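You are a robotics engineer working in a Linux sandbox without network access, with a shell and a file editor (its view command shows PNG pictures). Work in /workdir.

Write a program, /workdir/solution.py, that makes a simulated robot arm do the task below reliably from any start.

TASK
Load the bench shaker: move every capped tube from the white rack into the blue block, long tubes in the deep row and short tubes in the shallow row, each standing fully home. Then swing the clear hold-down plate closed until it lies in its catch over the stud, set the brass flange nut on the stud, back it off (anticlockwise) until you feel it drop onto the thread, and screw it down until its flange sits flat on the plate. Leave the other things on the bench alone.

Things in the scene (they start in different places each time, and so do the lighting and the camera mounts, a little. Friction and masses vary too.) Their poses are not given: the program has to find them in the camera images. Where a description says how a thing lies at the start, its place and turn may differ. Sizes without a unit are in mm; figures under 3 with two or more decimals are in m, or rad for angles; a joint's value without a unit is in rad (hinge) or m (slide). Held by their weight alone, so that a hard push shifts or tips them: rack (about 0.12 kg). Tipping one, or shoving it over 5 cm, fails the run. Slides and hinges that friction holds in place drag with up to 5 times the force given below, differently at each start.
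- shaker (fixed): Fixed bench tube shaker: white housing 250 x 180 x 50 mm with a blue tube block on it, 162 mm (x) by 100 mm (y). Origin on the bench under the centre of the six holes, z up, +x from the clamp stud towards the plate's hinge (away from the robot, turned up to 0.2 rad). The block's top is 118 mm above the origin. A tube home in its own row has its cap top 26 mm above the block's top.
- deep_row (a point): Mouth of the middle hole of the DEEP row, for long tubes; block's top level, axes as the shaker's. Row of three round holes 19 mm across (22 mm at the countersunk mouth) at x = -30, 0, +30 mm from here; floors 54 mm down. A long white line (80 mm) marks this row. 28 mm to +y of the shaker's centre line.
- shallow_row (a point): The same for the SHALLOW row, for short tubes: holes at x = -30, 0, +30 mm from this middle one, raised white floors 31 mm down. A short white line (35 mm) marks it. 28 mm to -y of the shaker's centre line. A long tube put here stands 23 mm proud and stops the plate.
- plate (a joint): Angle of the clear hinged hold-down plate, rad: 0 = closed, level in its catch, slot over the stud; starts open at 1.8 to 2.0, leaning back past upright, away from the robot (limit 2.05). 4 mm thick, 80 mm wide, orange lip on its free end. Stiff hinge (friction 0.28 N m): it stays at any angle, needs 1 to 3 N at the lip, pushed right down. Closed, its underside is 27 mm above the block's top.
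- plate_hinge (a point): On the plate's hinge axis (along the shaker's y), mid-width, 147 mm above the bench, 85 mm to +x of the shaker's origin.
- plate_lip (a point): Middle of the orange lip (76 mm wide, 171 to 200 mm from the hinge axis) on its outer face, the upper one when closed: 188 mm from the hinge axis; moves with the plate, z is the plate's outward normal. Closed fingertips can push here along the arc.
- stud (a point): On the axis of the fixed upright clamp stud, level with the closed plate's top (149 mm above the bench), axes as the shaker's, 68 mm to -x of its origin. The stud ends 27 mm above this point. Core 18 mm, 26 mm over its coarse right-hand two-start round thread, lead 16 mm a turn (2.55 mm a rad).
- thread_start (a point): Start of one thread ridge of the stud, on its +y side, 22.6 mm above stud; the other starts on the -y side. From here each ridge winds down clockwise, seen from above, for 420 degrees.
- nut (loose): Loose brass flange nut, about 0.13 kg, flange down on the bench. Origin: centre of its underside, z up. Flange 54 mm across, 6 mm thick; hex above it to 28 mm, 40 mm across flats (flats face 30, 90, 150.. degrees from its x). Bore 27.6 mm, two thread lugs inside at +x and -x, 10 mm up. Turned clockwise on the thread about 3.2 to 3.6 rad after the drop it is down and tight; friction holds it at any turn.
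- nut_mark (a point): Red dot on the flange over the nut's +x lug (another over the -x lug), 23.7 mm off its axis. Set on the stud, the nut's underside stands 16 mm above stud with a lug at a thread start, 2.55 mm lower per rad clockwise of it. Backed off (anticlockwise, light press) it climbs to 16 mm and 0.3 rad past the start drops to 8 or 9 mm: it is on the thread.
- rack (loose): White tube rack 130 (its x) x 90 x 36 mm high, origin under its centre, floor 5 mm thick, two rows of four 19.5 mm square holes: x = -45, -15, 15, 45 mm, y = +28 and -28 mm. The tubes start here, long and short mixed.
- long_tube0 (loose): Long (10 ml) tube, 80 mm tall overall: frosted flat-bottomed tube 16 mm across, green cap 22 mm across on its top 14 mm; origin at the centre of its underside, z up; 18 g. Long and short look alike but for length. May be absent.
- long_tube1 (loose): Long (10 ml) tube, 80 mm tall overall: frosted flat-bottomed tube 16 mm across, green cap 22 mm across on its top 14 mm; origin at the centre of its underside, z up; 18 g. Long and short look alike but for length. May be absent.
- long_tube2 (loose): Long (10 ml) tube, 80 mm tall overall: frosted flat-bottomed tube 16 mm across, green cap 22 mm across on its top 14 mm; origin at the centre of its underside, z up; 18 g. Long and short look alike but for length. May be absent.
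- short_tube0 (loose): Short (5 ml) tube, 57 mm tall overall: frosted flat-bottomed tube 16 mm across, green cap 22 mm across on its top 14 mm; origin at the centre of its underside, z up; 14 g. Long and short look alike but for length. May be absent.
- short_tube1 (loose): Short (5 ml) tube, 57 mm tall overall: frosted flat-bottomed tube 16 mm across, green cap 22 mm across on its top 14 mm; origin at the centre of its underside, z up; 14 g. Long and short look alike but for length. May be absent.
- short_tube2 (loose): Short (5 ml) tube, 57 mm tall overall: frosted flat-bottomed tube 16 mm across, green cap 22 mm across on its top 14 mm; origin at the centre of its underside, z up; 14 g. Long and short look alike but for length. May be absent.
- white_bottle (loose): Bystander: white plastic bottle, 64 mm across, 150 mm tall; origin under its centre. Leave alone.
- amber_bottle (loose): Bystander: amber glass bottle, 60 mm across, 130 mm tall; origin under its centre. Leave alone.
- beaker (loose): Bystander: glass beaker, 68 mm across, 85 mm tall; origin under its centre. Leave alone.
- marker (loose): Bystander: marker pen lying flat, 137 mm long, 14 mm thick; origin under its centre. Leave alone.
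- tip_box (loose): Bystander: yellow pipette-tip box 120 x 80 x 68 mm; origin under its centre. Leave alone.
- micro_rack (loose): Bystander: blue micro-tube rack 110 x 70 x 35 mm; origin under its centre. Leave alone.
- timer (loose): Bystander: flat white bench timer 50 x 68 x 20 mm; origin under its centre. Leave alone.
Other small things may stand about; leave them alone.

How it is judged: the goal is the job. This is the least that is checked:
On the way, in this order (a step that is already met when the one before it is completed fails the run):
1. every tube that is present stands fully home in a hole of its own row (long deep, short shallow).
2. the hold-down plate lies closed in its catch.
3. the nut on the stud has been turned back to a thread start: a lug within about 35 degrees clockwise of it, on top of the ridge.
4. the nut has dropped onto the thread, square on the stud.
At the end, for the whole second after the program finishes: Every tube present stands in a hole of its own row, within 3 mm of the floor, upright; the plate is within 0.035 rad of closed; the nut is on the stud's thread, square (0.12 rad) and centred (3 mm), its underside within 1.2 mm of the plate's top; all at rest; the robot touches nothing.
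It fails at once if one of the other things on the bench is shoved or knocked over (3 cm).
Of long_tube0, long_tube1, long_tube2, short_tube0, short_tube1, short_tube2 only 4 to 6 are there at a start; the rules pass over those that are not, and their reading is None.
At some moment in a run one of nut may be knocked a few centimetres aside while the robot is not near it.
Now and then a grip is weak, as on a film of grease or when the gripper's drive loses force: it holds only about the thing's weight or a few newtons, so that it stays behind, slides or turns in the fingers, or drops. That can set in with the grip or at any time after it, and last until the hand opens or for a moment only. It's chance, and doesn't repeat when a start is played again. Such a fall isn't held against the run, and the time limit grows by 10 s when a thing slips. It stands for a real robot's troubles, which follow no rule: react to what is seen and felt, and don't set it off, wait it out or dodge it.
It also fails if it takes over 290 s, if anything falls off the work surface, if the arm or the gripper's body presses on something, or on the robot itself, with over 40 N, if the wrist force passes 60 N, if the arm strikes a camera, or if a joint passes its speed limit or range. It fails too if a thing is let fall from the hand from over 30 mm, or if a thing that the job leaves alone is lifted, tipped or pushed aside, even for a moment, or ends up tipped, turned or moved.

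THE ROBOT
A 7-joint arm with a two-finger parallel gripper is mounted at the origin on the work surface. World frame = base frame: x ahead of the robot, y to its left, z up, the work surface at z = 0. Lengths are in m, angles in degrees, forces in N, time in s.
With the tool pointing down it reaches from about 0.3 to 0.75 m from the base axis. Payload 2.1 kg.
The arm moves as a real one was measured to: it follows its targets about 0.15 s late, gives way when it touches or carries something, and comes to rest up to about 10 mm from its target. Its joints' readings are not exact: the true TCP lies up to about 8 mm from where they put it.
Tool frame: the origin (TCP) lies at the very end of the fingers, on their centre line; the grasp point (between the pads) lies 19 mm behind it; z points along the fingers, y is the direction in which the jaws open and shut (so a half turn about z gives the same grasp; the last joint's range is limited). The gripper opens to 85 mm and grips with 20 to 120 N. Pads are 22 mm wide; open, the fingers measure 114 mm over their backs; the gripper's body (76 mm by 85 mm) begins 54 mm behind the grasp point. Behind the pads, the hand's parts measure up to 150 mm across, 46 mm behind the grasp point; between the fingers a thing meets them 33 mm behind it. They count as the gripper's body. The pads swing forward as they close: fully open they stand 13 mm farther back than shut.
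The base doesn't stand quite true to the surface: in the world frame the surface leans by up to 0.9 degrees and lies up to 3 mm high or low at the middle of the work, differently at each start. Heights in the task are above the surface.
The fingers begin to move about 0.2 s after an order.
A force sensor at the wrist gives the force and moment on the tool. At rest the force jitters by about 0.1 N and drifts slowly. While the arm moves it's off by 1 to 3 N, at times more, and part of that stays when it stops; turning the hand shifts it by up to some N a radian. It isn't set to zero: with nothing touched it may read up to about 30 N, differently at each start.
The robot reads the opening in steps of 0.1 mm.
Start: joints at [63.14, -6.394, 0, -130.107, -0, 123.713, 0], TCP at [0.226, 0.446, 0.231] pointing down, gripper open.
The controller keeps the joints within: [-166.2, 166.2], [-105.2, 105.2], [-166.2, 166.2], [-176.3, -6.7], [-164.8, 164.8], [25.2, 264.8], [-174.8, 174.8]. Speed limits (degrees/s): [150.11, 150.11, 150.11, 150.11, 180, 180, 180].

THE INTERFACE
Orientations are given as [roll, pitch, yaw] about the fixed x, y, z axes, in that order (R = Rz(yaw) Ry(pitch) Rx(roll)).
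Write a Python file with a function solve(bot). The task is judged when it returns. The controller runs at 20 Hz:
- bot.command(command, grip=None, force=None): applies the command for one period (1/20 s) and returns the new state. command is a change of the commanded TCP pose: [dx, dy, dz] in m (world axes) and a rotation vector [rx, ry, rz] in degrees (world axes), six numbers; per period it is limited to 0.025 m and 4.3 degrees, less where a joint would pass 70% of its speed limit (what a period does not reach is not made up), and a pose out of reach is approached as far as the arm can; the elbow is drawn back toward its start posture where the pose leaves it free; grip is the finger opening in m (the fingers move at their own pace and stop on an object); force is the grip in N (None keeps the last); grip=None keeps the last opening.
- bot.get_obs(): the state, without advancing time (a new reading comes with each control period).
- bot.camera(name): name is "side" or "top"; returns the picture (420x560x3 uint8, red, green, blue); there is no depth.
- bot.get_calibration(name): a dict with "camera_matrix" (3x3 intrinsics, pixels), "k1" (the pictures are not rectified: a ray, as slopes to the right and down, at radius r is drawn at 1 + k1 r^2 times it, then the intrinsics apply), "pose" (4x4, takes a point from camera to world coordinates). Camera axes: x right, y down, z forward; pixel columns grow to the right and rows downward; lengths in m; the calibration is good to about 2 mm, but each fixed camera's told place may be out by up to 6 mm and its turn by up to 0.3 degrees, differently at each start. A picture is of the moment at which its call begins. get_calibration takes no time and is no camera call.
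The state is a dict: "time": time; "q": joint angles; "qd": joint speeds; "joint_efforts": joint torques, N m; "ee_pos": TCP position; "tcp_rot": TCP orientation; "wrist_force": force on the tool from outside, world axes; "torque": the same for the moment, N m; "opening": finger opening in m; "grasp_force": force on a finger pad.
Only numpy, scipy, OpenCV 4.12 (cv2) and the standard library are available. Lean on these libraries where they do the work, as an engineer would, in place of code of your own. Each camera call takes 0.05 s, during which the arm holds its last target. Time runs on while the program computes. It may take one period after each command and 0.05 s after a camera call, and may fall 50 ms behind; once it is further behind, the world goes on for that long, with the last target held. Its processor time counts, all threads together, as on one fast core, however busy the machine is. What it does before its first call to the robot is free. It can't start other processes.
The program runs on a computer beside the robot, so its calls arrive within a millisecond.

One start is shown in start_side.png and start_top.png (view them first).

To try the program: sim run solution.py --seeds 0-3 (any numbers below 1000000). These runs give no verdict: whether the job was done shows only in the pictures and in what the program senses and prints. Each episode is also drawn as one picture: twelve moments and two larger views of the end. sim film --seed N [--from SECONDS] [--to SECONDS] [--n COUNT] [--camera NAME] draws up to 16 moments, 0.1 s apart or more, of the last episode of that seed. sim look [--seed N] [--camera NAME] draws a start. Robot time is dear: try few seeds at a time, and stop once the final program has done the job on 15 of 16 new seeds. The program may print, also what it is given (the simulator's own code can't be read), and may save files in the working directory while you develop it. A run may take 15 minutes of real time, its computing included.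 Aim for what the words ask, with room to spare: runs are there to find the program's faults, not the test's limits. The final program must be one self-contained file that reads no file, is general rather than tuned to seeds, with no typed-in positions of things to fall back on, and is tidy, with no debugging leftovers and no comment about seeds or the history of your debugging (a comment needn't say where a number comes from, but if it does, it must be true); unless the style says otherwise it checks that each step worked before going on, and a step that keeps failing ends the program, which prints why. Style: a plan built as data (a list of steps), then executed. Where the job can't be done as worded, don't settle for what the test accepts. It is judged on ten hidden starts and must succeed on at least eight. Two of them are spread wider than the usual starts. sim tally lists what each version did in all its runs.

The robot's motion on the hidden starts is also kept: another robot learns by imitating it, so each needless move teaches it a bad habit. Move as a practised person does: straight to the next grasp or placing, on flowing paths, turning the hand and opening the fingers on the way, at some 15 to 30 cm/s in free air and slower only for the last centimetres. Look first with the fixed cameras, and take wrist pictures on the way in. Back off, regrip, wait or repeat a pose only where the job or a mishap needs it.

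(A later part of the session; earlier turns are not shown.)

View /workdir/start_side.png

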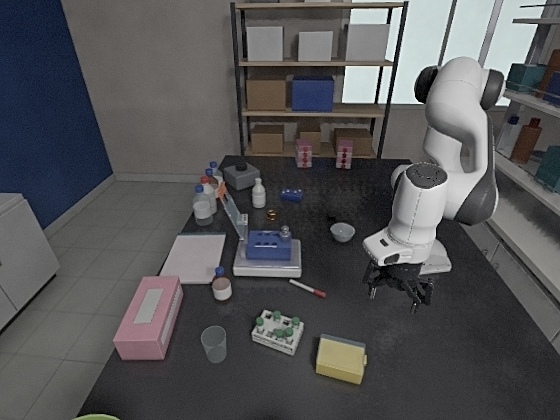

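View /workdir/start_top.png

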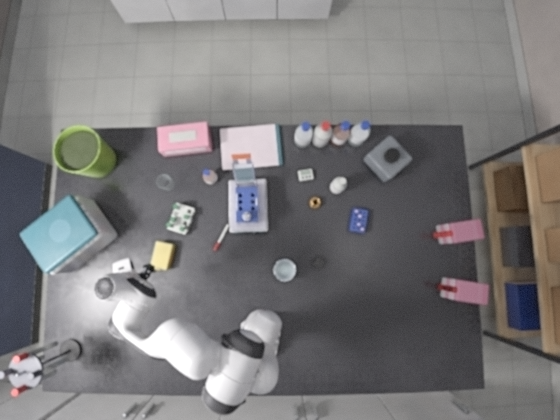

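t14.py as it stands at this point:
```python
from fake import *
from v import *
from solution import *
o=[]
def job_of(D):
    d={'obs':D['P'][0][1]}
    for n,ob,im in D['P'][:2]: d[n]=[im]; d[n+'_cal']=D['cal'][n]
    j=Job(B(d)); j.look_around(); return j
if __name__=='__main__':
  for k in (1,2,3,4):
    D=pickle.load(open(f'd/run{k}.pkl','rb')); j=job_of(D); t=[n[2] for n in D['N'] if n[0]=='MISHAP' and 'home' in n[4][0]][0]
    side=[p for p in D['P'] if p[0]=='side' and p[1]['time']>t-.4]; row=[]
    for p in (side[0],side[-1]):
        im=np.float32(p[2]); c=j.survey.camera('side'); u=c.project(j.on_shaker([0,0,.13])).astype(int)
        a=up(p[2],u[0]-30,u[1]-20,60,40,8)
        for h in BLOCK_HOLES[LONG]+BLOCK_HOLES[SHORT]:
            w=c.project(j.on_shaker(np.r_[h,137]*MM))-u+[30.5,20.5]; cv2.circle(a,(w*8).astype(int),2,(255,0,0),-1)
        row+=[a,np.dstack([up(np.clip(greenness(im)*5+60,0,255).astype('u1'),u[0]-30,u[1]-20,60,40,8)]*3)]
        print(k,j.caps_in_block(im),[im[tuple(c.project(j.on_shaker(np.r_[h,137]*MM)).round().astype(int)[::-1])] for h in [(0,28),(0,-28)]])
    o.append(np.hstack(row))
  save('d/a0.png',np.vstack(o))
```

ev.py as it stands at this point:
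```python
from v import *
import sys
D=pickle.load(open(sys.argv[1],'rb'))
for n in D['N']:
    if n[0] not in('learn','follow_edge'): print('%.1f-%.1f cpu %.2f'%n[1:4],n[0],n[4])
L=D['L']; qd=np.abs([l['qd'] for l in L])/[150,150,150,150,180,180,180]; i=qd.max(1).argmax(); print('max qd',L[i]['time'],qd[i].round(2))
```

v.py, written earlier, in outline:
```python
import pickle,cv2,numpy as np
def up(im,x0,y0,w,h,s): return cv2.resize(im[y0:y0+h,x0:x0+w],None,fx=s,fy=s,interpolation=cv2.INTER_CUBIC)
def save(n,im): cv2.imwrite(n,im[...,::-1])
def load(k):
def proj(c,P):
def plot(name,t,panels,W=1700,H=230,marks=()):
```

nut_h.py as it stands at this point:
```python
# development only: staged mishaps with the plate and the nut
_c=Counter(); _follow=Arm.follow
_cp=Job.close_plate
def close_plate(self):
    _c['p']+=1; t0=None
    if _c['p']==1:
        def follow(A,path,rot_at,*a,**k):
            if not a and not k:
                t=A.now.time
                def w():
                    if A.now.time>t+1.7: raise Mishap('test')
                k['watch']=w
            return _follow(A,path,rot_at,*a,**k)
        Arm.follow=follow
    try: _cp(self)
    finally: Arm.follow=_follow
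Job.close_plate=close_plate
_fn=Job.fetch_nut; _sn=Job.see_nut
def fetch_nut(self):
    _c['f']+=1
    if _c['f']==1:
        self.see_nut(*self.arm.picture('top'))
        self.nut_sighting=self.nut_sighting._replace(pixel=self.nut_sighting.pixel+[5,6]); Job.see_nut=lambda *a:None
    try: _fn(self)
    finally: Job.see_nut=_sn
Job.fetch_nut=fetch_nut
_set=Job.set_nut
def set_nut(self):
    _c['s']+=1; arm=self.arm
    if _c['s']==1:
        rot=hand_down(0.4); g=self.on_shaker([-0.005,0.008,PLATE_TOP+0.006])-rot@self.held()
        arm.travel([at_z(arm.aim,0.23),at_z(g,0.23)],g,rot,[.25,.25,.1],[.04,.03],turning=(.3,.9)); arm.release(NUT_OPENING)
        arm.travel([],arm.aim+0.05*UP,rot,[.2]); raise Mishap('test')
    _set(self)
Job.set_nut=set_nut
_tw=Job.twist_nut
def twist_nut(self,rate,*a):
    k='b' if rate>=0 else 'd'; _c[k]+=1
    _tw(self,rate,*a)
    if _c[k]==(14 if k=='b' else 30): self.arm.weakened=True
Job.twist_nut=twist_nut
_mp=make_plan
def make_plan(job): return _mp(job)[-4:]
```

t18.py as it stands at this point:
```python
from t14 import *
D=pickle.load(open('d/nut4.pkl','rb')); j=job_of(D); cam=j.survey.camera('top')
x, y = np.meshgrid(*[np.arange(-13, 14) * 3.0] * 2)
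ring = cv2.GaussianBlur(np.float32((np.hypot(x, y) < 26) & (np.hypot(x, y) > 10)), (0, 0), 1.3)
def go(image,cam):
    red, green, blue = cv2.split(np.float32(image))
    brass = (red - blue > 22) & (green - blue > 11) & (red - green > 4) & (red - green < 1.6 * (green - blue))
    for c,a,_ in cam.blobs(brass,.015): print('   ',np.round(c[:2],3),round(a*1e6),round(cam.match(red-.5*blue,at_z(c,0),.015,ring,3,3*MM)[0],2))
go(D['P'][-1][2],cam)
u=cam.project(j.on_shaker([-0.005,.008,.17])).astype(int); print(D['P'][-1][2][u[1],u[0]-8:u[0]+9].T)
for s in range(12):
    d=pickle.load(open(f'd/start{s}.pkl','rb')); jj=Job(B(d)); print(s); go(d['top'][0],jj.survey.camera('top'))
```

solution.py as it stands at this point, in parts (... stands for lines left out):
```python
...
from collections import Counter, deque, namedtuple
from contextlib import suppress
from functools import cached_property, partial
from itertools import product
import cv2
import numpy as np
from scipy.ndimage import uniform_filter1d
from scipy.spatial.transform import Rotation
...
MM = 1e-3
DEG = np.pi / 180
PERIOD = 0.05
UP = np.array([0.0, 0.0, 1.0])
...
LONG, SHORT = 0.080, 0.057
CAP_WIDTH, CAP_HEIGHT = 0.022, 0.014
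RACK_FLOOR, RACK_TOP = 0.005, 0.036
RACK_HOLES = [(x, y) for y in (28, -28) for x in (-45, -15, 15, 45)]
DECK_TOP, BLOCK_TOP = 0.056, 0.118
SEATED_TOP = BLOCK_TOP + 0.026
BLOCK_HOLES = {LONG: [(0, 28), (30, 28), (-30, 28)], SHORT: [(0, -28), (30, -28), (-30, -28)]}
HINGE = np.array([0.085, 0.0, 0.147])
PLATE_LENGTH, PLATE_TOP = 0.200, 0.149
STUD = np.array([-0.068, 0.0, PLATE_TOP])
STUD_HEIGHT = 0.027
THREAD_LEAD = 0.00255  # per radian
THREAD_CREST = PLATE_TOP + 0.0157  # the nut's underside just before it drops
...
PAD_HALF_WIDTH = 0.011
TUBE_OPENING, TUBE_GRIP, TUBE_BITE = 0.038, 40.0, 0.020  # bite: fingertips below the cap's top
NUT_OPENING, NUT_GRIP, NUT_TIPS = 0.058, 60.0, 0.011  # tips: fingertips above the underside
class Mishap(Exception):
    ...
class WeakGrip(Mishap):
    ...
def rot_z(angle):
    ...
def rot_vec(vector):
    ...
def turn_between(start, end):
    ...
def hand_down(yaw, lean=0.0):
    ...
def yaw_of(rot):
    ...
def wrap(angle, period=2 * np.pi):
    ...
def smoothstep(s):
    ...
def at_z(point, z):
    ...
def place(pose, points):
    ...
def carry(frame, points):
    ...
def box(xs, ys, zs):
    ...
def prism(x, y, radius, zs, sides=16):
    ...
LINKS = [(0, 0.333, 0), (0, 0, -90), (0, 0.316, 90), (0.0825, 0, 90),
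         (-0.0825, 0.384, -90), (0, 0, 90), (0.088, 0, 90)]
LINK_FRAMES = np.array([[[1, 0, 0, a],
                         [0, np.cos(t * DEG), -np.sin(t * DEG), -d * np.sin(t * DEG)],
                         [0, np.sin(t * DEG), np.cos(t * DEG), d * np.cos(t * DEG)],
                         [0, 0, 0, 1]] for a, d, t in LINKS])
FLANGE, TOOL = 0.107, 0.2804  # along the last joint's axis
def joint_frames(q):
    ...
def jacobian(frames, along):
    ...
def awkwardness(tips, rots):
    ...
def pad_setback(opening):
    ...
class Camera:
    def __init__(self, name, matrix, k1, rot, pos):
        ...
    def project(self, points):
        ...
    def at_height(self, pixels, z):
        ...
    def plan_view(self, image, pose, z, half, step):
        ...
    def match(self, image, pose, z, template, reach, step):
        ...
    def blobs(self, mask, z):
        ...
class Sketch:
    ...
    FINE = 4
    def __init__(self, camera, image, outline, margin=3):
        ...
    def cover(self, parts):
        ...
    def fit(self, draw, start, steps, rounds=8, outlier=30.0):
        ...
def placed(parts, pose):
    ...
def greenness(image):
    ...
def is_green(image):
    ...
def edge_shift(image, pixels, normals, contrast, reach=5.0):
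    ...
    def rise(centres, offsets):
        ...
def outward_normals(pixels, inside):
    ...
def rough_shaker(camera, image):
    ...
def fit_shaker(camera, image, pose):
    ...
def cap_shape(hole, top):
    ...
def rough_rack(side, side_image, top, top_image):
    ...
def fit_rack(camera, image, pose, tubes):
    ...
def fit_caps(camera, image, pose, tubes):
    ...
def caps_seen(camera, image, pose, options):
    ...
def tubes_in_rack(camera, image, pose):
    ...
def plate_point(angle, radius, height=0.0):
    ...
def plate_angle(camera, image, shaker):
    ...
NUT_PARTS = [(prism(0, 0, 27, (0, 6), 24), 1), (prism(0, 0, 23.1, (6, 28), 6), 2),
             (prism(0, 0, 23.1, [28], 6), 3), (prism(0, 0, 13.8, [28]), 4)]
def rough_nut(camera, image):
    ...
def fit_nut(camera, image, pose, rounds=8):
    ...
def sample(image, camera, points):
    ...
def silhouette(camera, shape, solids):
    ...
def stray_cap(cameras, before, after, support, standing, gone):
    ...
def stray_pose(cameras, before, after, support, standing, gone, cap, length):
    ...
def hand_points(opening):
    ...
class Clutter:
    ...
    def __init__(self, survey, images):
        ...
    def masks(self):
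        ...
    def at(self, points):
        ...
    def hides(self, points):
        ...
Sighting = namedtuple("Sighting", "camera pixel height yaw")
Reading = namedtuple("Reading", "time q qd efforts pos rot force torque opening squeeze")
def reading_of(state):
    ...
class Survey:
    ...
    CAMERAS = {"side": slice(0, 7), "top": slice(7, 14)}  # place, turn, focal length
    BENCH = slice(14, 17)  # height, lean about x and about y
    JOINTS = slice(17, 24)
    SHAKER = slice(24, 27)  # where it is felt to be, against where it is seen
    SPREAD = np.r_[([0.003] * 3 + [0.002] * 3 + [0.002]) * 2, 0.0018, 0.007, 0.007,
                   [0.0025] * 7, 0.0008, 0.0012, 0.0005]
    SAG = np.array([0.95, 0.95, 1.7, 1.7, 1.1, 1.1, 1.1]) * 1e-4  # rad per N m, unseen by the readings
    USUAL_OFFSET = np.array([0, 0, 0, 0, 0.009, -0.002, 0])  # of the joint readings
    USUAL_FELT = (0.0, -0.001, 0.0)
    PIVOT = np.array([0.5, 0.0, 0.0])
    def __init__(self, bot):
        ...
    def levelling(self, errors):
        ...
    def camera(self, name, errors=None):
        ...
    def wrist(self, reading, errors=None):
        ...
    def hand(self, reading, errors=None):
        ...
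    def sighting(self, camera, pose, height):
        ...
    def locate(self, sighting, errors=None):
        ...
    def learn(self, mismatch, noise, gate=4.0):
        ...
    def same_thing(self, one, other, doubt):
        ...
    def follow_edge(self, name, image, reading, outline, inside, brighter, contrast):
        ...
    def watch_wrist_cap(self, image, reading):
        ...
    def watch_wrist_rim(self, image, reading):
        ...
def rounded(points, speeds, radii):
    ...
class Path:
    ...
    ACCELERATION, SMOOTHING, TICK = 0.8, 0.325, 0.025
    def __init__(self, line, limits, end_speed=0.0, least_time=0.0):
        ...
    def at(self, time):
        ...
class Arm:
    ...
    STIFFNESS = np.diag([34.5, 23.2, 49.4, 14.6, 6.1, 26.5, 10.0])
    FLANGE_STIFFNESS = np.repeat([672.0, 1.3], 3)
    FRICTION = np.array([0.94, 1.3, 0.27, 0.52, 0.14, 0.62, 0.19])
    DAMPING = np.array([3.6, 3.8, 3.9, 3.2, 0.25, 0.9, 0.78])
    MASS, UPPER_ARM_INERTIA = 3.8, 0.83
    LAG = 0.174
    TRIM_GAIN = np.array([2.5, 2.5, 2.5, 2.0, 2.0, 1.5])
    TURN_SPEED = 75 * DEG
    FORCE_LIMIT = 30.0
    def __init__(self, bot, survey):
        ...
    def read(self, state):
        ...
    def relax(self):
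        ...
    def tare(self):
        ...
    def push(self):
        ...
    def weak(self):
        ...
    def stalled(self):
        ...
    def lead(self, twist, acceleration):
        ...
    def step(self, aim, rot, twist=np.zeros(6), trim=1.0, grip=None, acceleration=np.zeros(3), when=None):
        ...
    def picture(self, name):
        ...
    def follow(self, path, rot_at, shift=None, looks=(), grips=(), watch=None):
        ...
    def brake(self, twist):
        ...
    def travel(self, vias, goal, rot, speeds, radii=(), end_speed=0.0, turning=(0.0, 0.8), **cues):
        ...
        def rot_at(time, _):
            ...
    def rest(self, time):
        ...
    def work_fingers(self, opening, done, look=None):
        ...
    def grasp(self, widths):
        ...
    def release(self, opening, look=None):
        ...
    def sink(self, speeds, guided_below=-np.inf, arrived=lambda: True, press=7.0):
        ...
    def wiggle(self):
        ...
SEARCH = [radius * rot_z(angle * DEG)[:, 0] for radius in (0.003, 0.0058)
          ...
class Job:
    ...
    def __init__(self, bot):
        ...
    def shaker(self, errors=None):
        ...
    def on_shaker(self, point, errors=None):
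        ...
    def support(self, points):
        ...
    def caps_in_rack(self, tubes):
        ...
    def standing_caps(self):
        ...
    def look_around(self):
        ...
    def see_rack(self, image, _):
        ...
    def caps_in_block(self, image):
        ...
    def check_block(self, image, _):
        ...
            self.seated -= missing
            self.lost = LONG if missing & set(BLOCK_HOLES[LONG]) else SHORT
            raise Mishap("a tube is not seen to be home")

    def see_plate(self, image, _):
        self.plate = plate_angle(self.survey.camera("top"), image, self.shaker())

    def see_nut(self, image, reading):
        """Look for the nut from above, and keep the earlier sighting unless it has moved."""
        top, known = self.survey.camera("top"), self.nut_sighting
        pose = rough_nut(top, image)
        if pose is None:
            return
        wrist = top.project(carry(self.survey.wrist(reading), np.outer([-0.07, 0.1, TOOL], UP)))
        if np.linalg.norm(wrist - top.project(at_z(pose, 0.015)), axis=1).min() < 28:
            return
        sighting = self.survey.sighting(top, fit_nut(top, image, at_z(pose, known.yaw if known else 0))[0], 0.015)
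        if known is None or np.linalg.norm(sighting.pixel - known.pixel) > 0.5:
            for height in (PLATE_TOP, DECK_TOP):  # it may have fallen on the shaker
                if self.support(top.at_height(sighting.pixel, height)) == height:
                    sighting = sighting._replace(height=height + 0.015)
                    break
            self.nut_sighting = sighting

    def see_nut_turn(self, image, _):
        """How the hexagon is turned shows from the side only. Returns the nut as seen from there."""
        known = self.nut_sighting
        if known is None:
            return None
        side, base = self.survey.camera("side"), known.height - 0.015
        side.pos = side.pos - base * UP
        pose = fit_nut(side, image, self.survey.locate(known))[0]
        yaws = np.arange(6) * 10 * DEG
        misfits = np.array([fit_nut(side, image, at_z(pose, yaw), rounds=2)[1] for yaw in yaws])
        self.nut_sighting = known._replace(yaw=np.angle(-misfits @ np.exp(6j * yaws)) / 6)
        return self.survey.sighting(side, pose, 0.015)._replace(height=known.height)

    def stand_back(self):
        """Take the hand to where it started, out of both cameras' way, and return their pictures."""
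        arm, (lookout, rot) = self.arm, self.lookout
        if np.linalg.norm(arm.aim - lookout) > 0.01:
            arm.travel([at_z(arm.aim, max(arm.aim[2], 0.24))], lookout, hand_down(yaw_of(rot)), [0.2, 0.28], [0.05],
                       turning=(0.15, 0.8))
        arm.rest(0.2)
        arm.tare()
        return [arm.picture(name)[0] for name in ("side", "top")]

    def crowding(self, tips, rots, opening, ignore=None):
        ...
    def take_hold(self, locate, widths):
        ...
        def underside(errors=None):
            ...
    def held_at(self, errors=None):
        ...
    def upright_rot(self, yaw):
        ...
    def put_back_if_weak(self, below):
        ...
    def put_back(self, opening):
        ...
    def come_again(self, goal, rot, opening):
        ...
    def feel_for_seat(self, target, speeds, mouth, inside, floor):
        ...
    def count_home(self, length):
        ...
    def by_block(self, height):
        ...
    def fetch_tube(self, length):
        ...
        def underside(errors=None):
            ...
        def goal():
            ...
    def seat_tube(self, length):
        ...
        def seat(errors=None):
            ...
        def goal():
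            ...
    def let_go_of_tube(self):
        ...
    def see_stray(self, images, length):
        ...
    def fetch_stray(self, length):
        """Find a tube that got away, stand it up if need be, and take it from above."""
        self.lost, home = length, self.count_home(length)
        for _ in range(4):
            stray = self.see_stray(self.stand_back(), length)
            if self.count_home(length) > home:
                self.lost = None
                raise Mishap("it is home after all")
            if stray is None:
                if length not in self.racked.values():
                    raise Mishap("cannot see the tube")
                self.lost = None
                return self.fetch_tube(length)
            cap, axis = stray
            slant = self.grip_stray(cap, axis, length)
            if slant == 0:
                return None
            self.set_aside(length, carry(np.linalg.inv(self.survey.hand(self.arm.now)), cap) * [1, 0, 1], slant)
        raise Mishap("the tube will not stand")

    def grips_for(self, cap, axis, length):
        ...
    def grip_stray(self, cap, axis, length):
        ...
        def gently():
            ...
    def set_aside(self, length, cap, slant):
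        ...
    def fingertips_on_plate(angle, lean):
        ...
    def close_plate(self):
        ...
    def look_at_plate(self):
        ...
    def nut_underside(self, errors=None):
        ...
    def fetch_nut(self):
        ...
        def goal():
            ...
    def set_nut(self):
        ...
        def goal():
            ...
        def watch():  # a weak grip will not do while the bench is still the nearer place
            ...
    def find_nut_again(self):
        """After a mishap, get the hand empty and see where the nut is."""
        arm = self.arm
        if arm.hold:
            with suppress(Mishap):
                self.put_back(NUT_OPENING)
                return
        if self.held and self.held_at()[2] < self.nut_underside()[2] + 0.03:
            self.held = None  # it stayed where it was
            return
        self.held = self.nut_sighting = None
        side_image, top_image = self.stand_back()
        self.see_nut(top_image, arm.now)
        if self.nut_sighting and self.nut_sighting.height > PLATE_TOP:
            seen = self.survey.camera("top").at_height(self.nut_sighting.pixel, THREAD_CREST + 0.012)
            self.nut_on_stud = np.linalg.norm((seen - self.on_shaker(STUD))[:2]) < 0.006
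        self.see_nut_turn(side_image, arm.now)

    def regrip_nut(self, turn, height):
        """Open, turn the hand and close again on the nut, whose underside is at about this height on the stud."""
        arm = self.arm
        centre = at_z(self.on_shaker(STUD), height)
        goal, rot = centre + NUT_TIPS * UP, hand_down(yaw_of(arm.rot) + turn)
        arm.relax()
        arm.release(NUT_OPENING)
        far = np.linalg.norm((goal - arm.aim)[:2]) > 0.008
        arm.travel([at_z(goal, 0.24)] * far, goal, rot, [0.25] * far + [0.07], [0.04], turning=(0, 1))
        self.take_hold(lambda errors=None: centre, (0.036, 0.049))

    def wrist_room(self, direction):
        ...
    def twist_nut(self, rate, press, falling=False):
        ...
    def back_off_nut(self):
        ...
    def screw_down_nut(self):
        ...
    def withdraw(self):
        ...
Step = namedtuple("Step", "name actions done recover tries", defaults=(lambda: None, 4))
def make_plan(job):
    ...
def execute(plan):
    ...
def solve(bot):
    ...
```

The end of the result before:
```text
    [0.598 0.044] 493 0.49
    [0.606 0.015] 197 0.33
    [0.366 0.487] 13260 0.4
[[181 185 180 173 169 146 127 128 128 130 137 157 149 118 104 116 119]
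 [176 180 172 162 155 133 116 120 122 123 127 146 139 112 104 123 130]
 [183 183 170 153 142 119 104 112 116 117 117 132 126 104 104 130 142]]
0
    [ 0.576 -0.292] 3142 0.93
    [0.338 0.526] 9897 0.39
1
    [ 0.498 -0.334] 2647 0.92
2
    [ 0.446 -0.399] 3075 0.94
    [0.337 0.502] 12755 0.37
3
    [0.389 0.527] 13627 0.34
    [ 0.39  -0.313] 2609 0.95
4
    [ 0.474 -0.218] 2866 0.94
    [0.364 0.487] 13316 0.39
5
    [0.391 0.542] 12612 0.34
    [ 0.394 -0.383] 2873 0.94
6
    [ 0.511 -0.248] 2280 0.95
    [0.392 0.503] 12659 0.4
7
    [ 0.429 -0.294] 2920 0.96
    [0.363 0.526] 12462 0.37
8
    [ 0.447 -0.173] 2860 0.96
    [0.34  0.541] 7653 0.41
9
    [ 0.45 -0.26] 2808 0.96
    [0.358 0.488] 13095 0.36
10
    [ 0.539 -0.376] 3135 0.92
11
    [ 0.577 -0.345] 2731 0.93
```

```bash
cd /workdir && python3 - <<'E'
s=open('solution.py').read()
def rep(a,b,n=1):
    global s
    assert s.count(a)==n,(a,s.count(a)); s=s.replace(a,b)
def between(a,b,new):
    global s
    i=s.index(a); j=s.index(b,i); s=s[:i]+new+s[j:]
between("    def see_nut(self","    def see_nut_turn(",'''    def see_nut(self, image, reading):
        """Look for the nut on the bench from above, and keep the earlier sighting unless it has moved."""
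        top, known = self.survey.camera("top"), self.nut_sighting
        pose = rough_nut(top, image)
        if pose is None or self.support(top.at_height(top.project(at_z(pose, 0.015)), DECK_TOP + 0.015)) > RACK_TOP:
            return
        wrist = top.project(carry(self.survey.wrist(reading), np.outer([-0.07, 0.1, TOOL], UP)))
        if np.linalg.norm(wrist - top.project(at_z(pose, 0.015)), axis=1).min() < 28:
            return
        sighting = self.survey.sighting(top, fit_nut(top, image, at_z(pose, known.yaw if known else 0))[0], 0.015)
        if known is None or np.linalg.norm(sighting.pixel - known.pixel) > 0.5:
            self.nut_sighting = sighting

    def see_nut_on_shaker(self, image):
        """Look for a nut that has fallen on the plate or the deck, where its colour shows less."""
        top = self.survey.camera("top")
        red, green, blue = cv2.split(image)
        brass = cv2.morphologyEx(np.uint8(green - blue - 0.6 * np.abs(red - green - 10) > 6), cv2.MORPH_CLOSE,
                                 np.ones((3, 3), np.uint8))
        for base in (PLATE_TOP, DECK_TOP):
            for centre, area, _ in top.blobs(brass, base + 0.015):
                if 0.0006 < area < 0.005 and self.support(centre) == base:
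                    top.pos = top.pos - base * UP
                    pose = fit_nut(top, image, at_z(centre, 0))[0]
                    self.nut_sighting = self.survey.sighting(top, pose, 0.015)._replace(height=base + 0.015)
                    return

''')
between("        self.see_nut(top_image, arm.now)\n","        self.see_nut_turn(side_image, arm.now)",'''        self.see_nut(top_image, arm.now)
        if self.nut_sighting is None:
            self.see_nut_on_shaker(top_image)
        if self.nut_sighting and self.nut_sighting.height > PLATE_TOP:
            self.nut_on_stud = np.linalg.norm(self.nut_underside() - self.on_shaker(STUD)) < 0.012
''')
open('solution.py','w').write(s)
s=open('nut_h.py').read()
rep("if _c['p']==1:","if 0:")
rep("if _c['f']==1:","if 0:")
rep("""    _set(self)
""","""    _set(self)
    if _c['s']==2:
        self.nut_on_stud=False; arm.relax(); arm.release(NUT_OPENING); arm.travel([],arm.aim+0.05*UP,arm.aim_rot,[.2]); raise Mishap('test 2')
""")
open('nut_h.py','w').write(s)
E
python3 - <<'E'
from t14 import *
D=pickle.load(open('d/nut4.pkl','rb')); j=job_of(D); j.plate_closed=True; j.nut_sighting=None
j.see_nut_on_shaker(np.float32(D['P'][-1][2])); print(j.nut_underside(), j.on_shaker([-0.005,0.008,PLATE_TOP]))
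j.nut_sighting=None; t=[n[2] for n in D['N'] if n[0]=='stand_back'][1]; j.see_nut_on_shaker(np.float32([p for p in D['P'] if p[1]['time']<=t][-1][2])); print(j.nut_sighting)
E
(cat solution.py; echo "TAG='nut'"; cat hook.py nut_h.py rec.py) > e8.py; sim run e8.py --seeds 4 | grep -v printed; python3 ev.py d/nut4.pkl | grep -v see_nut
```

```text
[0.57628173 0.01273437 0.149     ] [0.57741504 0.0210351  0.149     ]
None
seed 4: ran (30.61 s, 0.11 s of it while the program computed)
  peaks (forces smoothed over 0.04 s; joint_speed as a share of its limit): {'wrist_N': 14.58, 'joint_speed': 0.59}
      t=15.46 set the nut on the stud: test
      t=26.26 set the nut on the stud: test 2
    Traceback (most recent call last):
      File "/workdir/e8.py", line 1735, in solve
        try: _solve(r)
             ~~~~~~^^^
      File "/workdir/e8.py", line 1639, in solve
        if execute([look]) and execute(make_plan(job)):
                               ~~~~~~~^^^^^^^^^^^^^^^^
      File "/workdir/e8.py", line 1626, in execute
        action()
        ~~~~~~^^
      File "/workdir/e8.py", line 1648, in g
        r=f(self,*a,**k)
      File "/workdir/e8.py", line 1548, in back_off_nut
        self.regrip_nut(-60 * DEG * cramped, self.held_at()[2] if sure else THREAD_CREST - 0.003)
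        ~~~~~~~~~~~~~~~^^^^^^^^^^^^^^^^^^^^^^^^^^^^^^^^^^^^^^^^^^^^^^^^^^^^^^^^^^^^^^^^^^^^^^^^^^
      File "/workdir/e8.py", line 1648, in g
        r=f(self,*a,**k)
      File "/workdir/e8.py", line 1523, in regrip_nut
        arm.travel([at_z(goal, 0.24)] * far, goal, rot, [0.25] * far + [0.07], [0.04], turning=(0, 1))
                   ~~~~~~~~~~~~~~~~~~~^~~~~
    TypeError: can't multiply sequence by non-int of type 'numpy.bool'
    saved d/nut4.pkl
seed 4 drawn, picture: /workdir/pics/film_62_4.png
1 run
0.0-0.1 cpu 0.23 look_around ({(45, -28): 0.08, (15, -28): 0.08, (45, 28): 0.057, (-45, 28): 0.057, (-15, 28): 0.057}, np.float64(1.925107080052651), [581.1, 13.3, -159.5], [476.9, -216.6, 290.9])
3.0-3.0 cpu 0.01 check_block None
0.1-7.6 cpu 0.44 close_plate [-107.8, -0.1, 152.2]
10.8-11.2 cpu 0.02 take_hold (38.7, [0.1, -0.0, 12.2], -0.5)
7.6-11.2 cpu 0.36 fetch_nut 72
0.0-15.5 cpu 0.00 MISHAP ('test',)
15.5-18.6 cpu 0.18 stand_back None
22.3-22.7 cpu 0.02 take_hold (38.6, [-0.6, 0.0, 12.2], 0.5)
18.6-22.7 cpu 0.33 fetch_nut -34
24.0-25.1 cpu 0.07 sink (True, [-1.4, 0.8, 5.8])
24.0-25.1 cpu 0.07 feel_for_seat (True, [-68.2, 0.6, 160.6])
22.7-25.1 cpu 0.19 set_nut None
0.0-26.3 cpu 0.00 MISHAP ('test 2',)
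26.3-29.3 cpu 0.19 stand_back None
max qd 9.0583 [0.08 0.08 0.11 0.07 0.01 0.   0.59]
```

```bash
cd /workdir && python3 - <<'E'
s=open('solution.py').read()
def rep(a,b,n=1):
    global s
    assert s.count(a)==n,(a,s.count(a)); s=s.replace(a,b)
def between(a,b,new):
    global s
    i=s.index(a); j=s.index(b,i); s=s[:i]+new+s[j:]
between("        goal, rot = centre + NUT_TIPS * UP","        self.take_hold(lambda errors=None: centre",'''        goal = centre + NUT_TIPS * UP
        arm.relax()
        arm.release(NUT_OPENING)
        if np.linalg.norm((goal - arm.aim)[:2]) < 0.02:
            arm.travel([], goal, hand_down(yaw_of(arm.rot) + turn), [0.07], turning=(0, 1))
        else:
            arm.travel([at_z(goal, 0.24)], goal, hand_down(wrap(self.nut_sighting.yaw, np.pi / 3)), [0.25, 0.08], [0.04])
''')
open('solution.py','w').write(s)
s=open('nut_h.py').read()
rep("if _c['s']==1:","if 0:")
rep("if _c['s']==2:","if _c['s']==1:")
open('nut_h.py','w').write(s)
E
(cat solution.py; echo "TAG='nut'"; cat hook.py nut_h.py rec.py) > e8.py; sim run e8.py --seeds 4 | grep -v printed; python3 ev.py d/nut4.pkl | grep -v see_nut; cat nutp.py; python3 -m pyflakes solution.py; python3 -m mypy --version
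```

```text
seed 4: ran (29.42 s, 0.12 s of it while the program computed)
  peaks (forces smoothed over 0.04 s; joint_speed as a share of its limit): {'wrist_N': 40.87, 'joint_speed': 0.59}
      t=17.02 set the nut on the stud: test 2
      t=28.07 set the nut on the stud: the hand met something hard
    Traceback (most recent call last):
      File "/workdir/e8.py", line 1628, in execute
        action()
        ~~~~~~^^
      File "/workdir/e8.py", line 1709, in set_nut
        _set(self)
        ~~~~^^^^^^
      File "/workdir/e8.py", line 1650, in g
        r=f(self,*a,**k)
      File "/workdir/e8.py", line 1490, in set_nut
        arm.travel([at_z(arm.aim, high), at_z(goal(), high)], goal, rot, [0.25, 0.25, 0.08], [0.05, 0.026],
        ~~~~~~~~~~^^^^^^^^^^^^^^^^^^^^^^^^^^^^^^^^^^^^^^^^^^^^^^^^^^^^^^^^^^^^^^^^^^^^^^^^^^^^^^^^^^^^^^^^^
      File "/workdir/e8.py", line 875, in travel
        self.follow(path, rot_at, lambda: latest() - first, **cues)
        ~~~~~~~~~~~^^^^^^^^^^^^^^^^^^^^^^^^^^^^^^^^^^^^^^^^^^^^^^^^
      File "/workdir/e8.py", line 844, in follow
        self.step(point + offset, rot, twist, 1.0, grip, acceleration, start + time)
        ~~~~~~~~~^^^^^^^^^^^^^^^^^^^^^^^^^^^^^^^^^^^^^^^^^^^^^^^^^^^^^^^^^^^^^^^^^^^
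      File "/workdir/e8.py", line 810, in step
        raise Mishap("the hand met something hard")
    program.Mishap: the hand met something hard
    
    During handling of the above exception, another exception occurred:
    
    Traceback (most recent call last):
      File "/workdir/e8.py", line 1737, in solve
        try: _solve(r)
             ~~~~~~^^^
      File "/workdir/e8.py", line 1641, in solve
        if execute([look]) and execute(make_plan(job)):
                               ~~~~~~~^^^^^^^^^^^^^^^^
      File "/workdir/e8.py", line 1632, in execute
        step.recover()
        ~~~~~~~~~~~~^^
      File "/workdir/e8.py", line 1501, in find_nut_again
        self.put_back(NUT_OPENING)
        ~~~~~~~~~~~~~^^^^^^^^^^^^^
      File "/workdir/e8.py", line 1650, in g
        r=f(self,*a,**k)
      File "/workdir/e8.py", line 1150, in put_back
        arm.release(opening)
        ~~~~~~~~~~~^^^^^^^^^
      File "/workdir/e8.py", line 903, in release
        self.work_fingers(opening, lambda now: now.opening > opening - 0.006, look)
        ~~~~~~~~~~~~~~~~~^^^^^^^^^^^^^^^^^^^^^^^^^^^^^^^^^^^^^^^^^^^^^^^^^^^^^^^^^^
      File "/workdir/e8.py", line 884, in work_fingers
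        self.step(self.aim, self.aim_rot, trim=0.0, grip=opening)
        ~~~~~~~~~^^^^^^^^^^^^^^^^^^^^^^^^^^^^^^^^^^^^^^^^^^^^^^^^
      File "/workdir/e8.py", line 802, in step
        self.read(self.bot.command(np.r_[move, turn / DEG], grip=grip, force=self.force))
                  ~~~~~~~~~~~~~~~~^^^^^^^^^^^^^^^^^^^^^^^^^^^^^^^^^^^^^^^^^^^^^^^^^^^^^^
      File "/workdir/e8.py", line 1727, in command
        if np.linalg.norm(o['wrist_force']-s.L[0]['wrist_force'])>42: raise RuntimeError('dev force stop')
                                                                      ^^^^^^^^^^^^^^^^^^^^^^^^^^^^^^^^^^^^
    RuntimeError: dev force stop
    saved d/nut4.pkl
seed 4 drawn, picture: /workdir/pics/film_63_4.png
1 run
0.0-0.1 cpu 0.22 look_around ({(45, -28): 0.08, (15, -28): 0.08, (45, 28): 0.057, (-45, 28): 0.057, (-15, 28): 0.057}, np.float64(1.925107080052651), [581.1, 13.3, -159.5], [476.9, -216.6, 290.9])
3.0-3.0 cpu 0.01 check_block None
0.1-7.6 cpu 0.49 close_plate [-107.8, -0.1, 152.2]
10.8-11.2 cpu 0.02 take_hold (38.7, [0.1, -0.0, 12.2], -0.4)
7.6-11.2 cpu 0.40 fetch_nut 72
14.5-15.8 cpu 0.07 sink (True, [-1.0, -0.2, 5.1])
14.5-15.8 cpu 0.08 feel_for_seat (True, [-67.1, 1.7, 155.1])
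11.2-15.8 cpu 0.33 set_nut None
0.0-17.0 cpu 0.00 MISHAP ('test 2',)
17.0-20.0 cpu 0.18 stand_back None
24.0-24.4 cpu 0.02 take_hold (41.4, [-1.3, 0.0, 13.1], 0.7)
25.4-25.8 cpu 0.02 take_hold (41.1, [-0.2, -0.0, 13.2], -0.5)
27.1-27.5 cpu 0.02 take_hold (38.6, [0.1, 0.0, 13.3], 4.7)
20.0-27.5 cpu 0.53 fetch_nut -62
0.0-28.1 cpu 0.00 MISHAP ('the hand met something hard',)
28.1-28.1 cpu 0.00 sink (False, [11.3, 1.8, -33.8])
max qd 9.0667 [0.08 0.08 0.11 0.07 0.01 0.   0.59]
from v import *
import sys
pan=[]
for k in sys.argv[1:]:
    D=pickle.load(open(f'd/run{k}.pkl','rb')); N=D['N']
    t0=[n for n in N if n[0]=='set_nut'][-1][2]-.3
    L=[l for l in D['L'] if l['time']>t0][:-15]; g=lambda k:np.array([l[k] for l in L]); t=g('time')
    off=[n for n in N if n[0]=='take_hold' and n[2]<t0][-1][4][1][2]
    sy=[n for n in N if n[0]=='look_around'][-1][4][2][2]/1e3
    plot(f'd/n{k}.png',t,[(k+' z, yaw/20',np.c_[np.clip(g('pos')[:,2]*1e3-off-149,-5,20),np.degrees(np.unwrap(g('yaw'))-sy)/20]),('F, Tz*10, open-39',np.c_[g('wrist_force')-g('zero'),10*(g('torque')[:,2]-g('torque')[0,2]),np.clip(g('opening')*1e3-39,-3,8)])],H=260)
    pan.append(cv2.imread(f'd/n{k}.png'))
cv2.imwrite('d/a0.png',np.vstack(pan))
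python3.13: No module named mypy
```

```bash
cd /workdir && python3 - <<'E'
from t14 import *
D=pickle.load(open('d/nut4.pkl','rb')); j=job_of(D); j.plate_closed=True; j.nut_sighting=None
t=[n[2] for n in D['N'] if n[0]=='stand_back'][0]; ps=[p for p in D['P'] if p[1]['time']<=t][-2:]
j.see_nut(np.float32(ps[1][2]),reading_of(ps[1][1])); print(j.nut_sighting)
j.see_nut_on_shaker(np.float32(ps[1][2])); print(j.nut_underside(), j.on_shaker(STUD))
row=[]
for n,o,im in ps:
    c=j.survey.camera(n); u=c.project(j.on_shaker(STUD)).astype(int); a=up(im,u[0]-25,u[1]-25,50,50,10)
    for p,col in ((j.nut_underside(),(255,0,0)),(j.on_shaker(STUD),(0,255,0))):
        w=((c.project(p+.015*UP)-u+25.5)*10).astype(int); cv2.circle(a,w,3,col,-1)
    row.append(a)
save('d/a0.png',np.hstack(row))
E
```

View /workdir/d/a0.png

```text
None
[0.50511509 0.03188564 0.149     ] [0.51394402 0.02313975 0.149     ]
```

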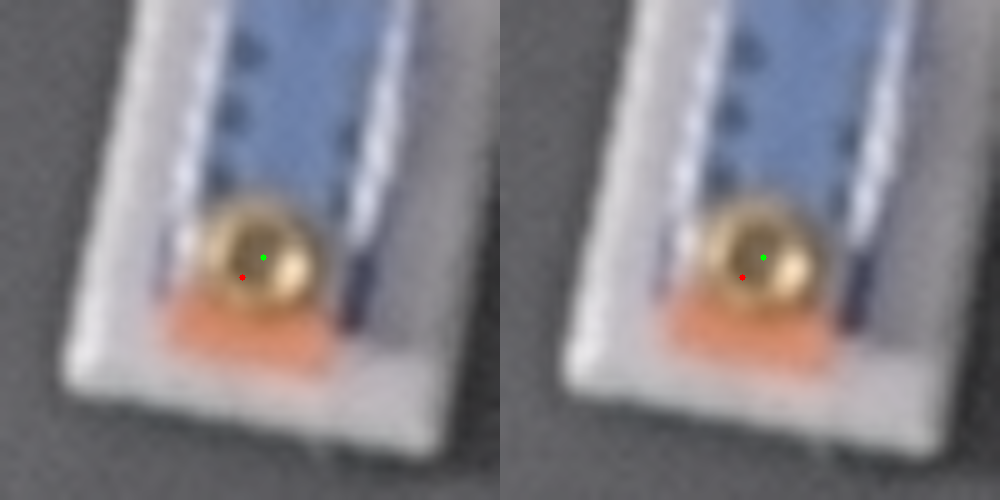

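```bash
cd /workdir && python3 - <<'E'
s=open('solution.py').read()
def rep(a,b,n=1):
    global s
    assert s.count(a)==n,(a,s.count(a)); s=s.replace(a,b)
rep("""                    top.pos = top.pos - base * UP
                    pose = fit_nut(top, image, at_z(centre, 0))[0]
                    self.nut_sighting = self.survey.sighting(top, pose, 0.015)._replace(height=base + 0.015)
""","""                    self.nut_sighting = self.survey.sighting(top, at_z(centre, 0), base + 0.015)
""")
rep("self.on_shaker(STUD)) < 0.012","self.on_shaker(STUD)) < 0.022")
open('solution.py','w').write(s)
E
python3 - <<'E'
from t14 import *
D=pickle.load(open('d/nut4.pkl','rb')); j=job_of(D); j.plate_closed=True; j.nut_sighting=None
t=[n[2] for n in D['N'] if n[0]=='stand_back'][0]; ps=[p for p in D['P'] if p[1]['time']<=t][-2:]
j.see_nut_on_shaker(np.float32(ps[1][2])); print(j.nut_underside(), j.on_shaker(STUD))
E
(cat solution.py; echo "TAG='nut'"; cat hook.py nut_h.py rec.py) > e8.py; sim run e8.py --seeds 4 | grep -v printed; python3 ev.py d/nut4.pkl | grep -v see_nut; sed -i "s#f'd/run{k}.pkl'#k if '/' in k else f'd/run{k}.pkl'#; s#f'd/n{k}.png'#'d/n.png'#g; s#n\[0\]=='set_nut'#n[0]=='feel_for_seat'#" nutp.py; python3 nutp.py d/nut4.pkl
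```

View /workdir/d/a0.png

```text
[0.51258089 0.02461581 0.149     ] [0.51394402 0.02313975 0.149     ]
seed 4: ran (62.92 s, 0.17 s of it while the program computed)
  peaks (forces smoothed over 0.04 s; joint_speed as a share of its limit): {'wrist_N': 14.74, 'joint_speed': 0.59}
      t=17.02 set the nut on the stud: test 2
      t=44.42 screw the nut down: the fingers closed to 32 mm
      t=59.77 screw the nut down: the hand met something hard
      t=61.57 screw the nut down: the fingers closed to 51 mm
    Giving up: could not screw the nut down in 3 tries.
    saved d/nut4.pkl
seed 4 drawn, picture: /workdir/pics/film_64_4.png
1 run
0.0-0.1 cpu 0.19 look_around ({(45, -28): 0.08, (15, -28): 0.08, (45, 28): 0.057, (-45, 28): 0.057, (-15, 28): 0.057}, np.float64(1.925107080052651), [581.1, 13.3, -159.5], [476.9, -216.6, 290.9])
3.0-3.0 cpu 0.01 check_block None
0.1-7.6 cpu 0.46 close_plate [-107.8, -0.1, 152.2]
10.8-11.2 cpu 0.02 take_hold (38.7, [0.1, -0.0, 12.2], -0.4)
7.6-11.2 cpu 0.37 fetch_nut 72
14.5-15.8 cpu 0.06 sink (True, [-1.0, -0.2, 5.1])
14.5-15.8 cpu 0.06 feel_for_seat (True, [-67.1, 1.7, 155.1])
11.2-15.8 cpu 0.30 set_nut None
0.0-17.0 cpu 0.00 MISHAP ('test 2',)
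17.0-20.0 cpu 0.18 stand_back None
23.3-23.7 cpu 0.02 take_hold (40.0, [-1.7, 0.0, 12.7], 1.6)
20.0-23.7 cpu 0.19 regrip_nut None
25.2-25.6 cpu 0.02 take_hold (39.6, [-0.6, 0.0, 12.2], 0.1)
24.4-25.6 cpu 0.06 regrip_nut None
29.5-29.9 cpu 0.02 take_hold (41.9, [2.6, -0.0, 13.3], -2.1)
27.8-29.9 cpu 0.11 regrip_nut None
33.0-33.4 cpu 0.03 take_hold (36.3, [2.7, -0.0, 14.6], -6.1)
31.2-33.4 cpu 0.13 regrip_nut None
36.6-37.0 cpu 0.02 take_hold (40.2, [0.6, 0.0, 11.8], 0.3)
34.8-37.0 cpu 0.12 regrip_nut None
40.1-40.5 cpu 0.02 take_hold (40.2, [1.0, -0.0, 11.2], -1.5)
38.3-40.5 cpu 0.12 regrip_nut None
0.0-44.4 cpu 0.00 MISHAP ('the fingers closed to 32 mm',)
45.1-45.5 cpu 0.02 take_hold (38.6, [0.6, 0.0, 12.0], 0.1)
44.4-45.5 cpu 0.07 regrip_nut None
48.8-49.2 cpu 0.02 take_hold (38.8, [0.2, 0.0, 11.3], 0.4)
47.0-49.2 cpu 0.12 regrip_nut None
52.2-52.6 cpu 0.02 take_hold (39.8, [0.5, -0.0, 12.2], -0.5)
50.5-52.6 cpu 0.11 regrip_nut None
55.7-56.1 cpu 0.02 take_hold (41.1, [1.2, -0.0, 13.4], -2.5)
54.0-56.1 cpu 0.11 regrip_nut None
0.0-59.8 cpu 0.00 MISHAP ('the hand met something hard',)
0.0-61.6 cpu 0.00 MISHAP ('the fingers closed to 51 mm',)
max qd 9.0667 [0.08 0.08 0.11 0.07 0.01 0.   0.59]
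```

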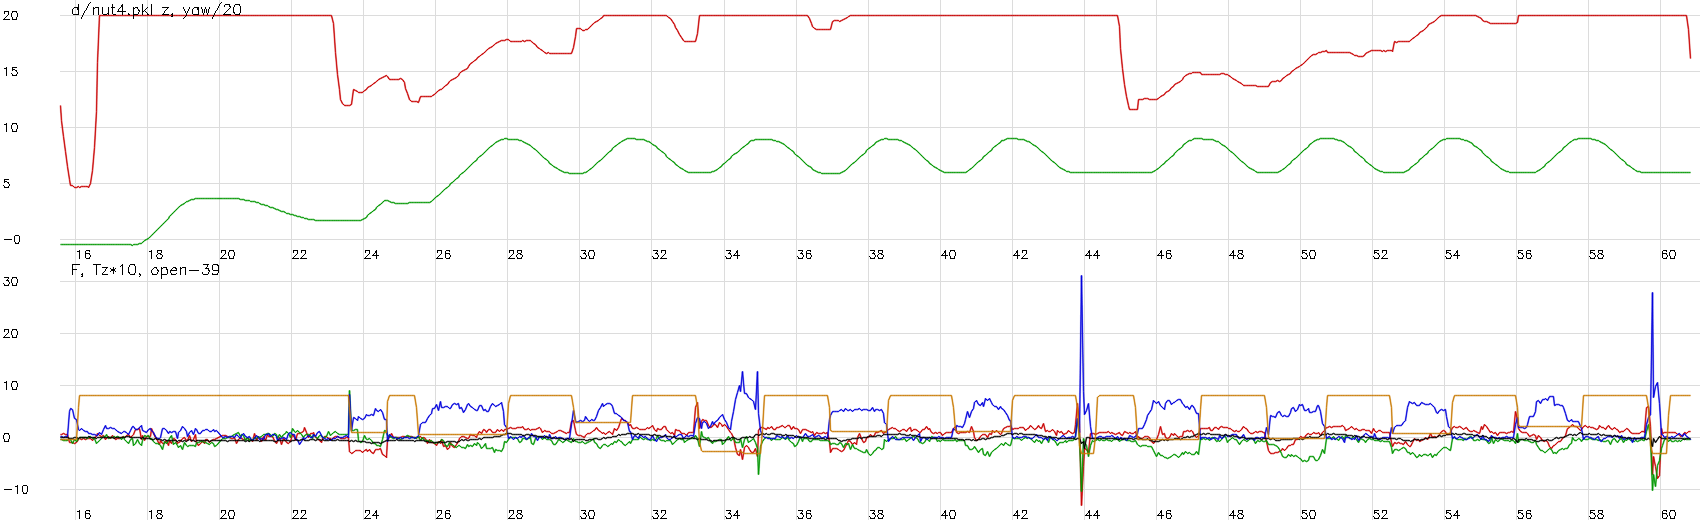

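```bash
cd /workdir && python3 - <<'E'
from v import *
D=pickle.load(open('d/nut4.pkl','rb'))
L=[l for l in D['L'] if 23<l['time']<45]; g=lambda k:np.array([l[k] for l in L]); t=g('time'); p=g('pos')*1e3
plot('d/a0.png',t,[('z-161, yaw/20',np.c_[p[:,2]-161,np.degrees(np.unwrap(g('yaw')))/20]),('xy',p[:,:2]-p[14,:2]),('F, Tz*10, open-39',np.c_[np.clip(g('wrist_force')-g('zero'),-12,12),10*(g('torque')[:,2]-g('torque')[0,2]),np.clip(g('opening')*1e3-39,-3,8)])],H=260)
E
sim film --seed 4 --from 27.4 --to 29.8 --n 4 --camera side | tail -1
```

View /workdir/d/a0.png

```text
picture: /workdir/pics/part_6_4.png
```

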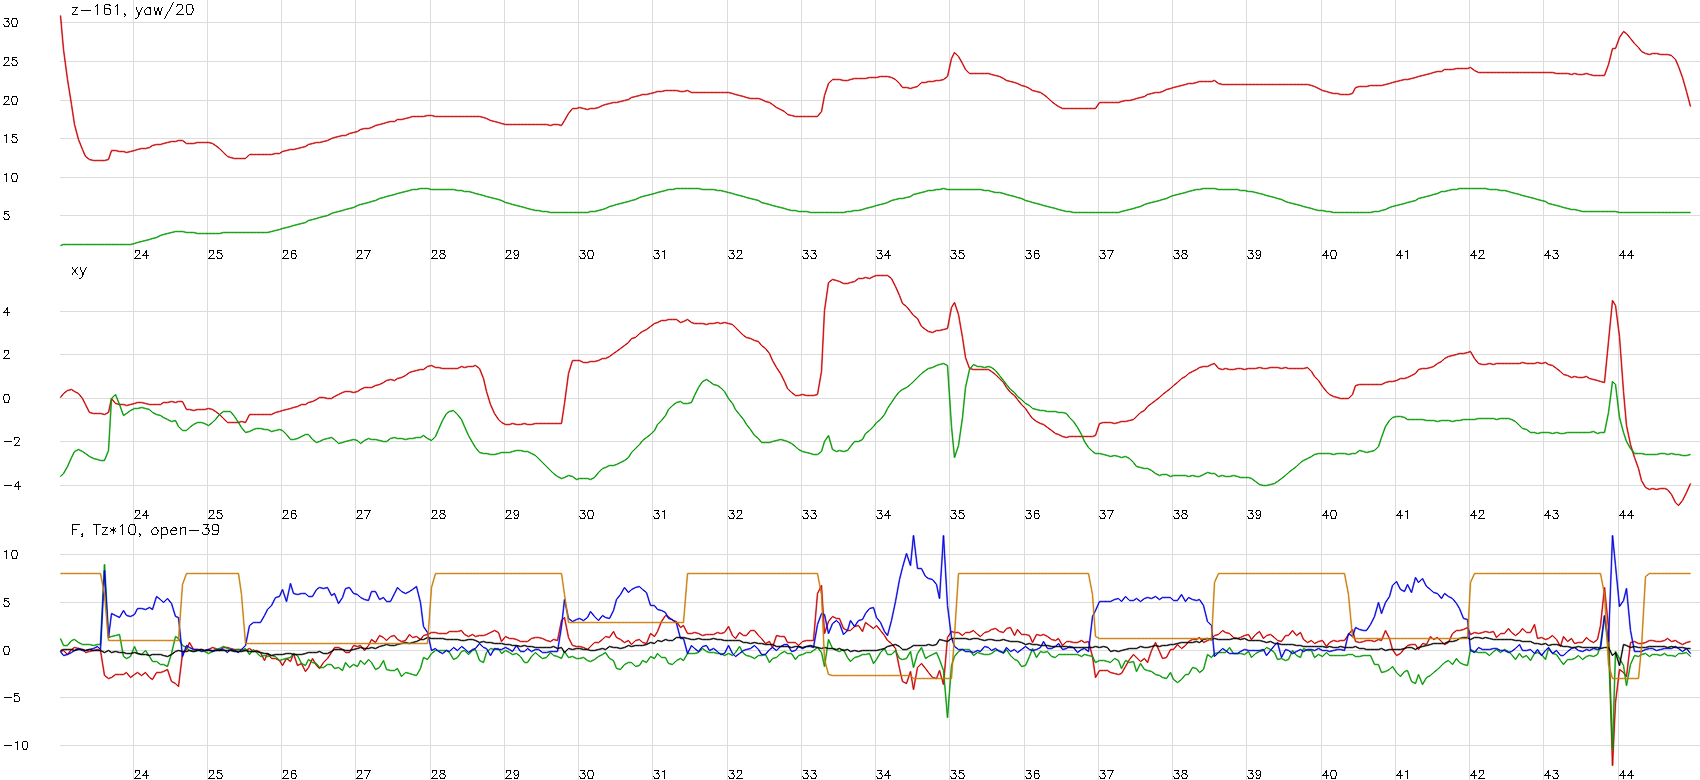

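```bash
cd /workdir && cat > crop.py <<'E'
import cv2,numpy as np,sys,subprocess,pickle
from t14 import *
seed,f,a,b=sys.argv[1:5]; D=pickle.load(open(f,'rb')); j=job_of(D); u=j.survey.camera('side').project(j.on_shaker(STUD+.02*UP))*600/560
rows=[]
for a,b in zip(sys.argv[3::2],sys.argv[4::2]):
    p=subprocess.run(f'sim film --seed {seed} --from {a} --to {b} --n 4 --camera side',shell=True,capture_output=True,text=True).stdout.split()[-1]
    im=cv2.imread(p); x0,y0=int(u[0])-22,int(u[1])-22
    rows.append(np.hstack([cv2.resize(im[y+y0:y+y0+44,x+x0:x+x0+44],None,fx=8,fy=8,interpolation=cv2.INTER_CUBIC) for y in (0,450) for x in (0,600)]))
cv2.imwrite('d/a0.png',np.vstack(rows))
E
python3 crop.py 4 d/nut4.pkl 18 23.4 27.8 29.3 31.3 32.8
```

View /workdir/d/a0.png

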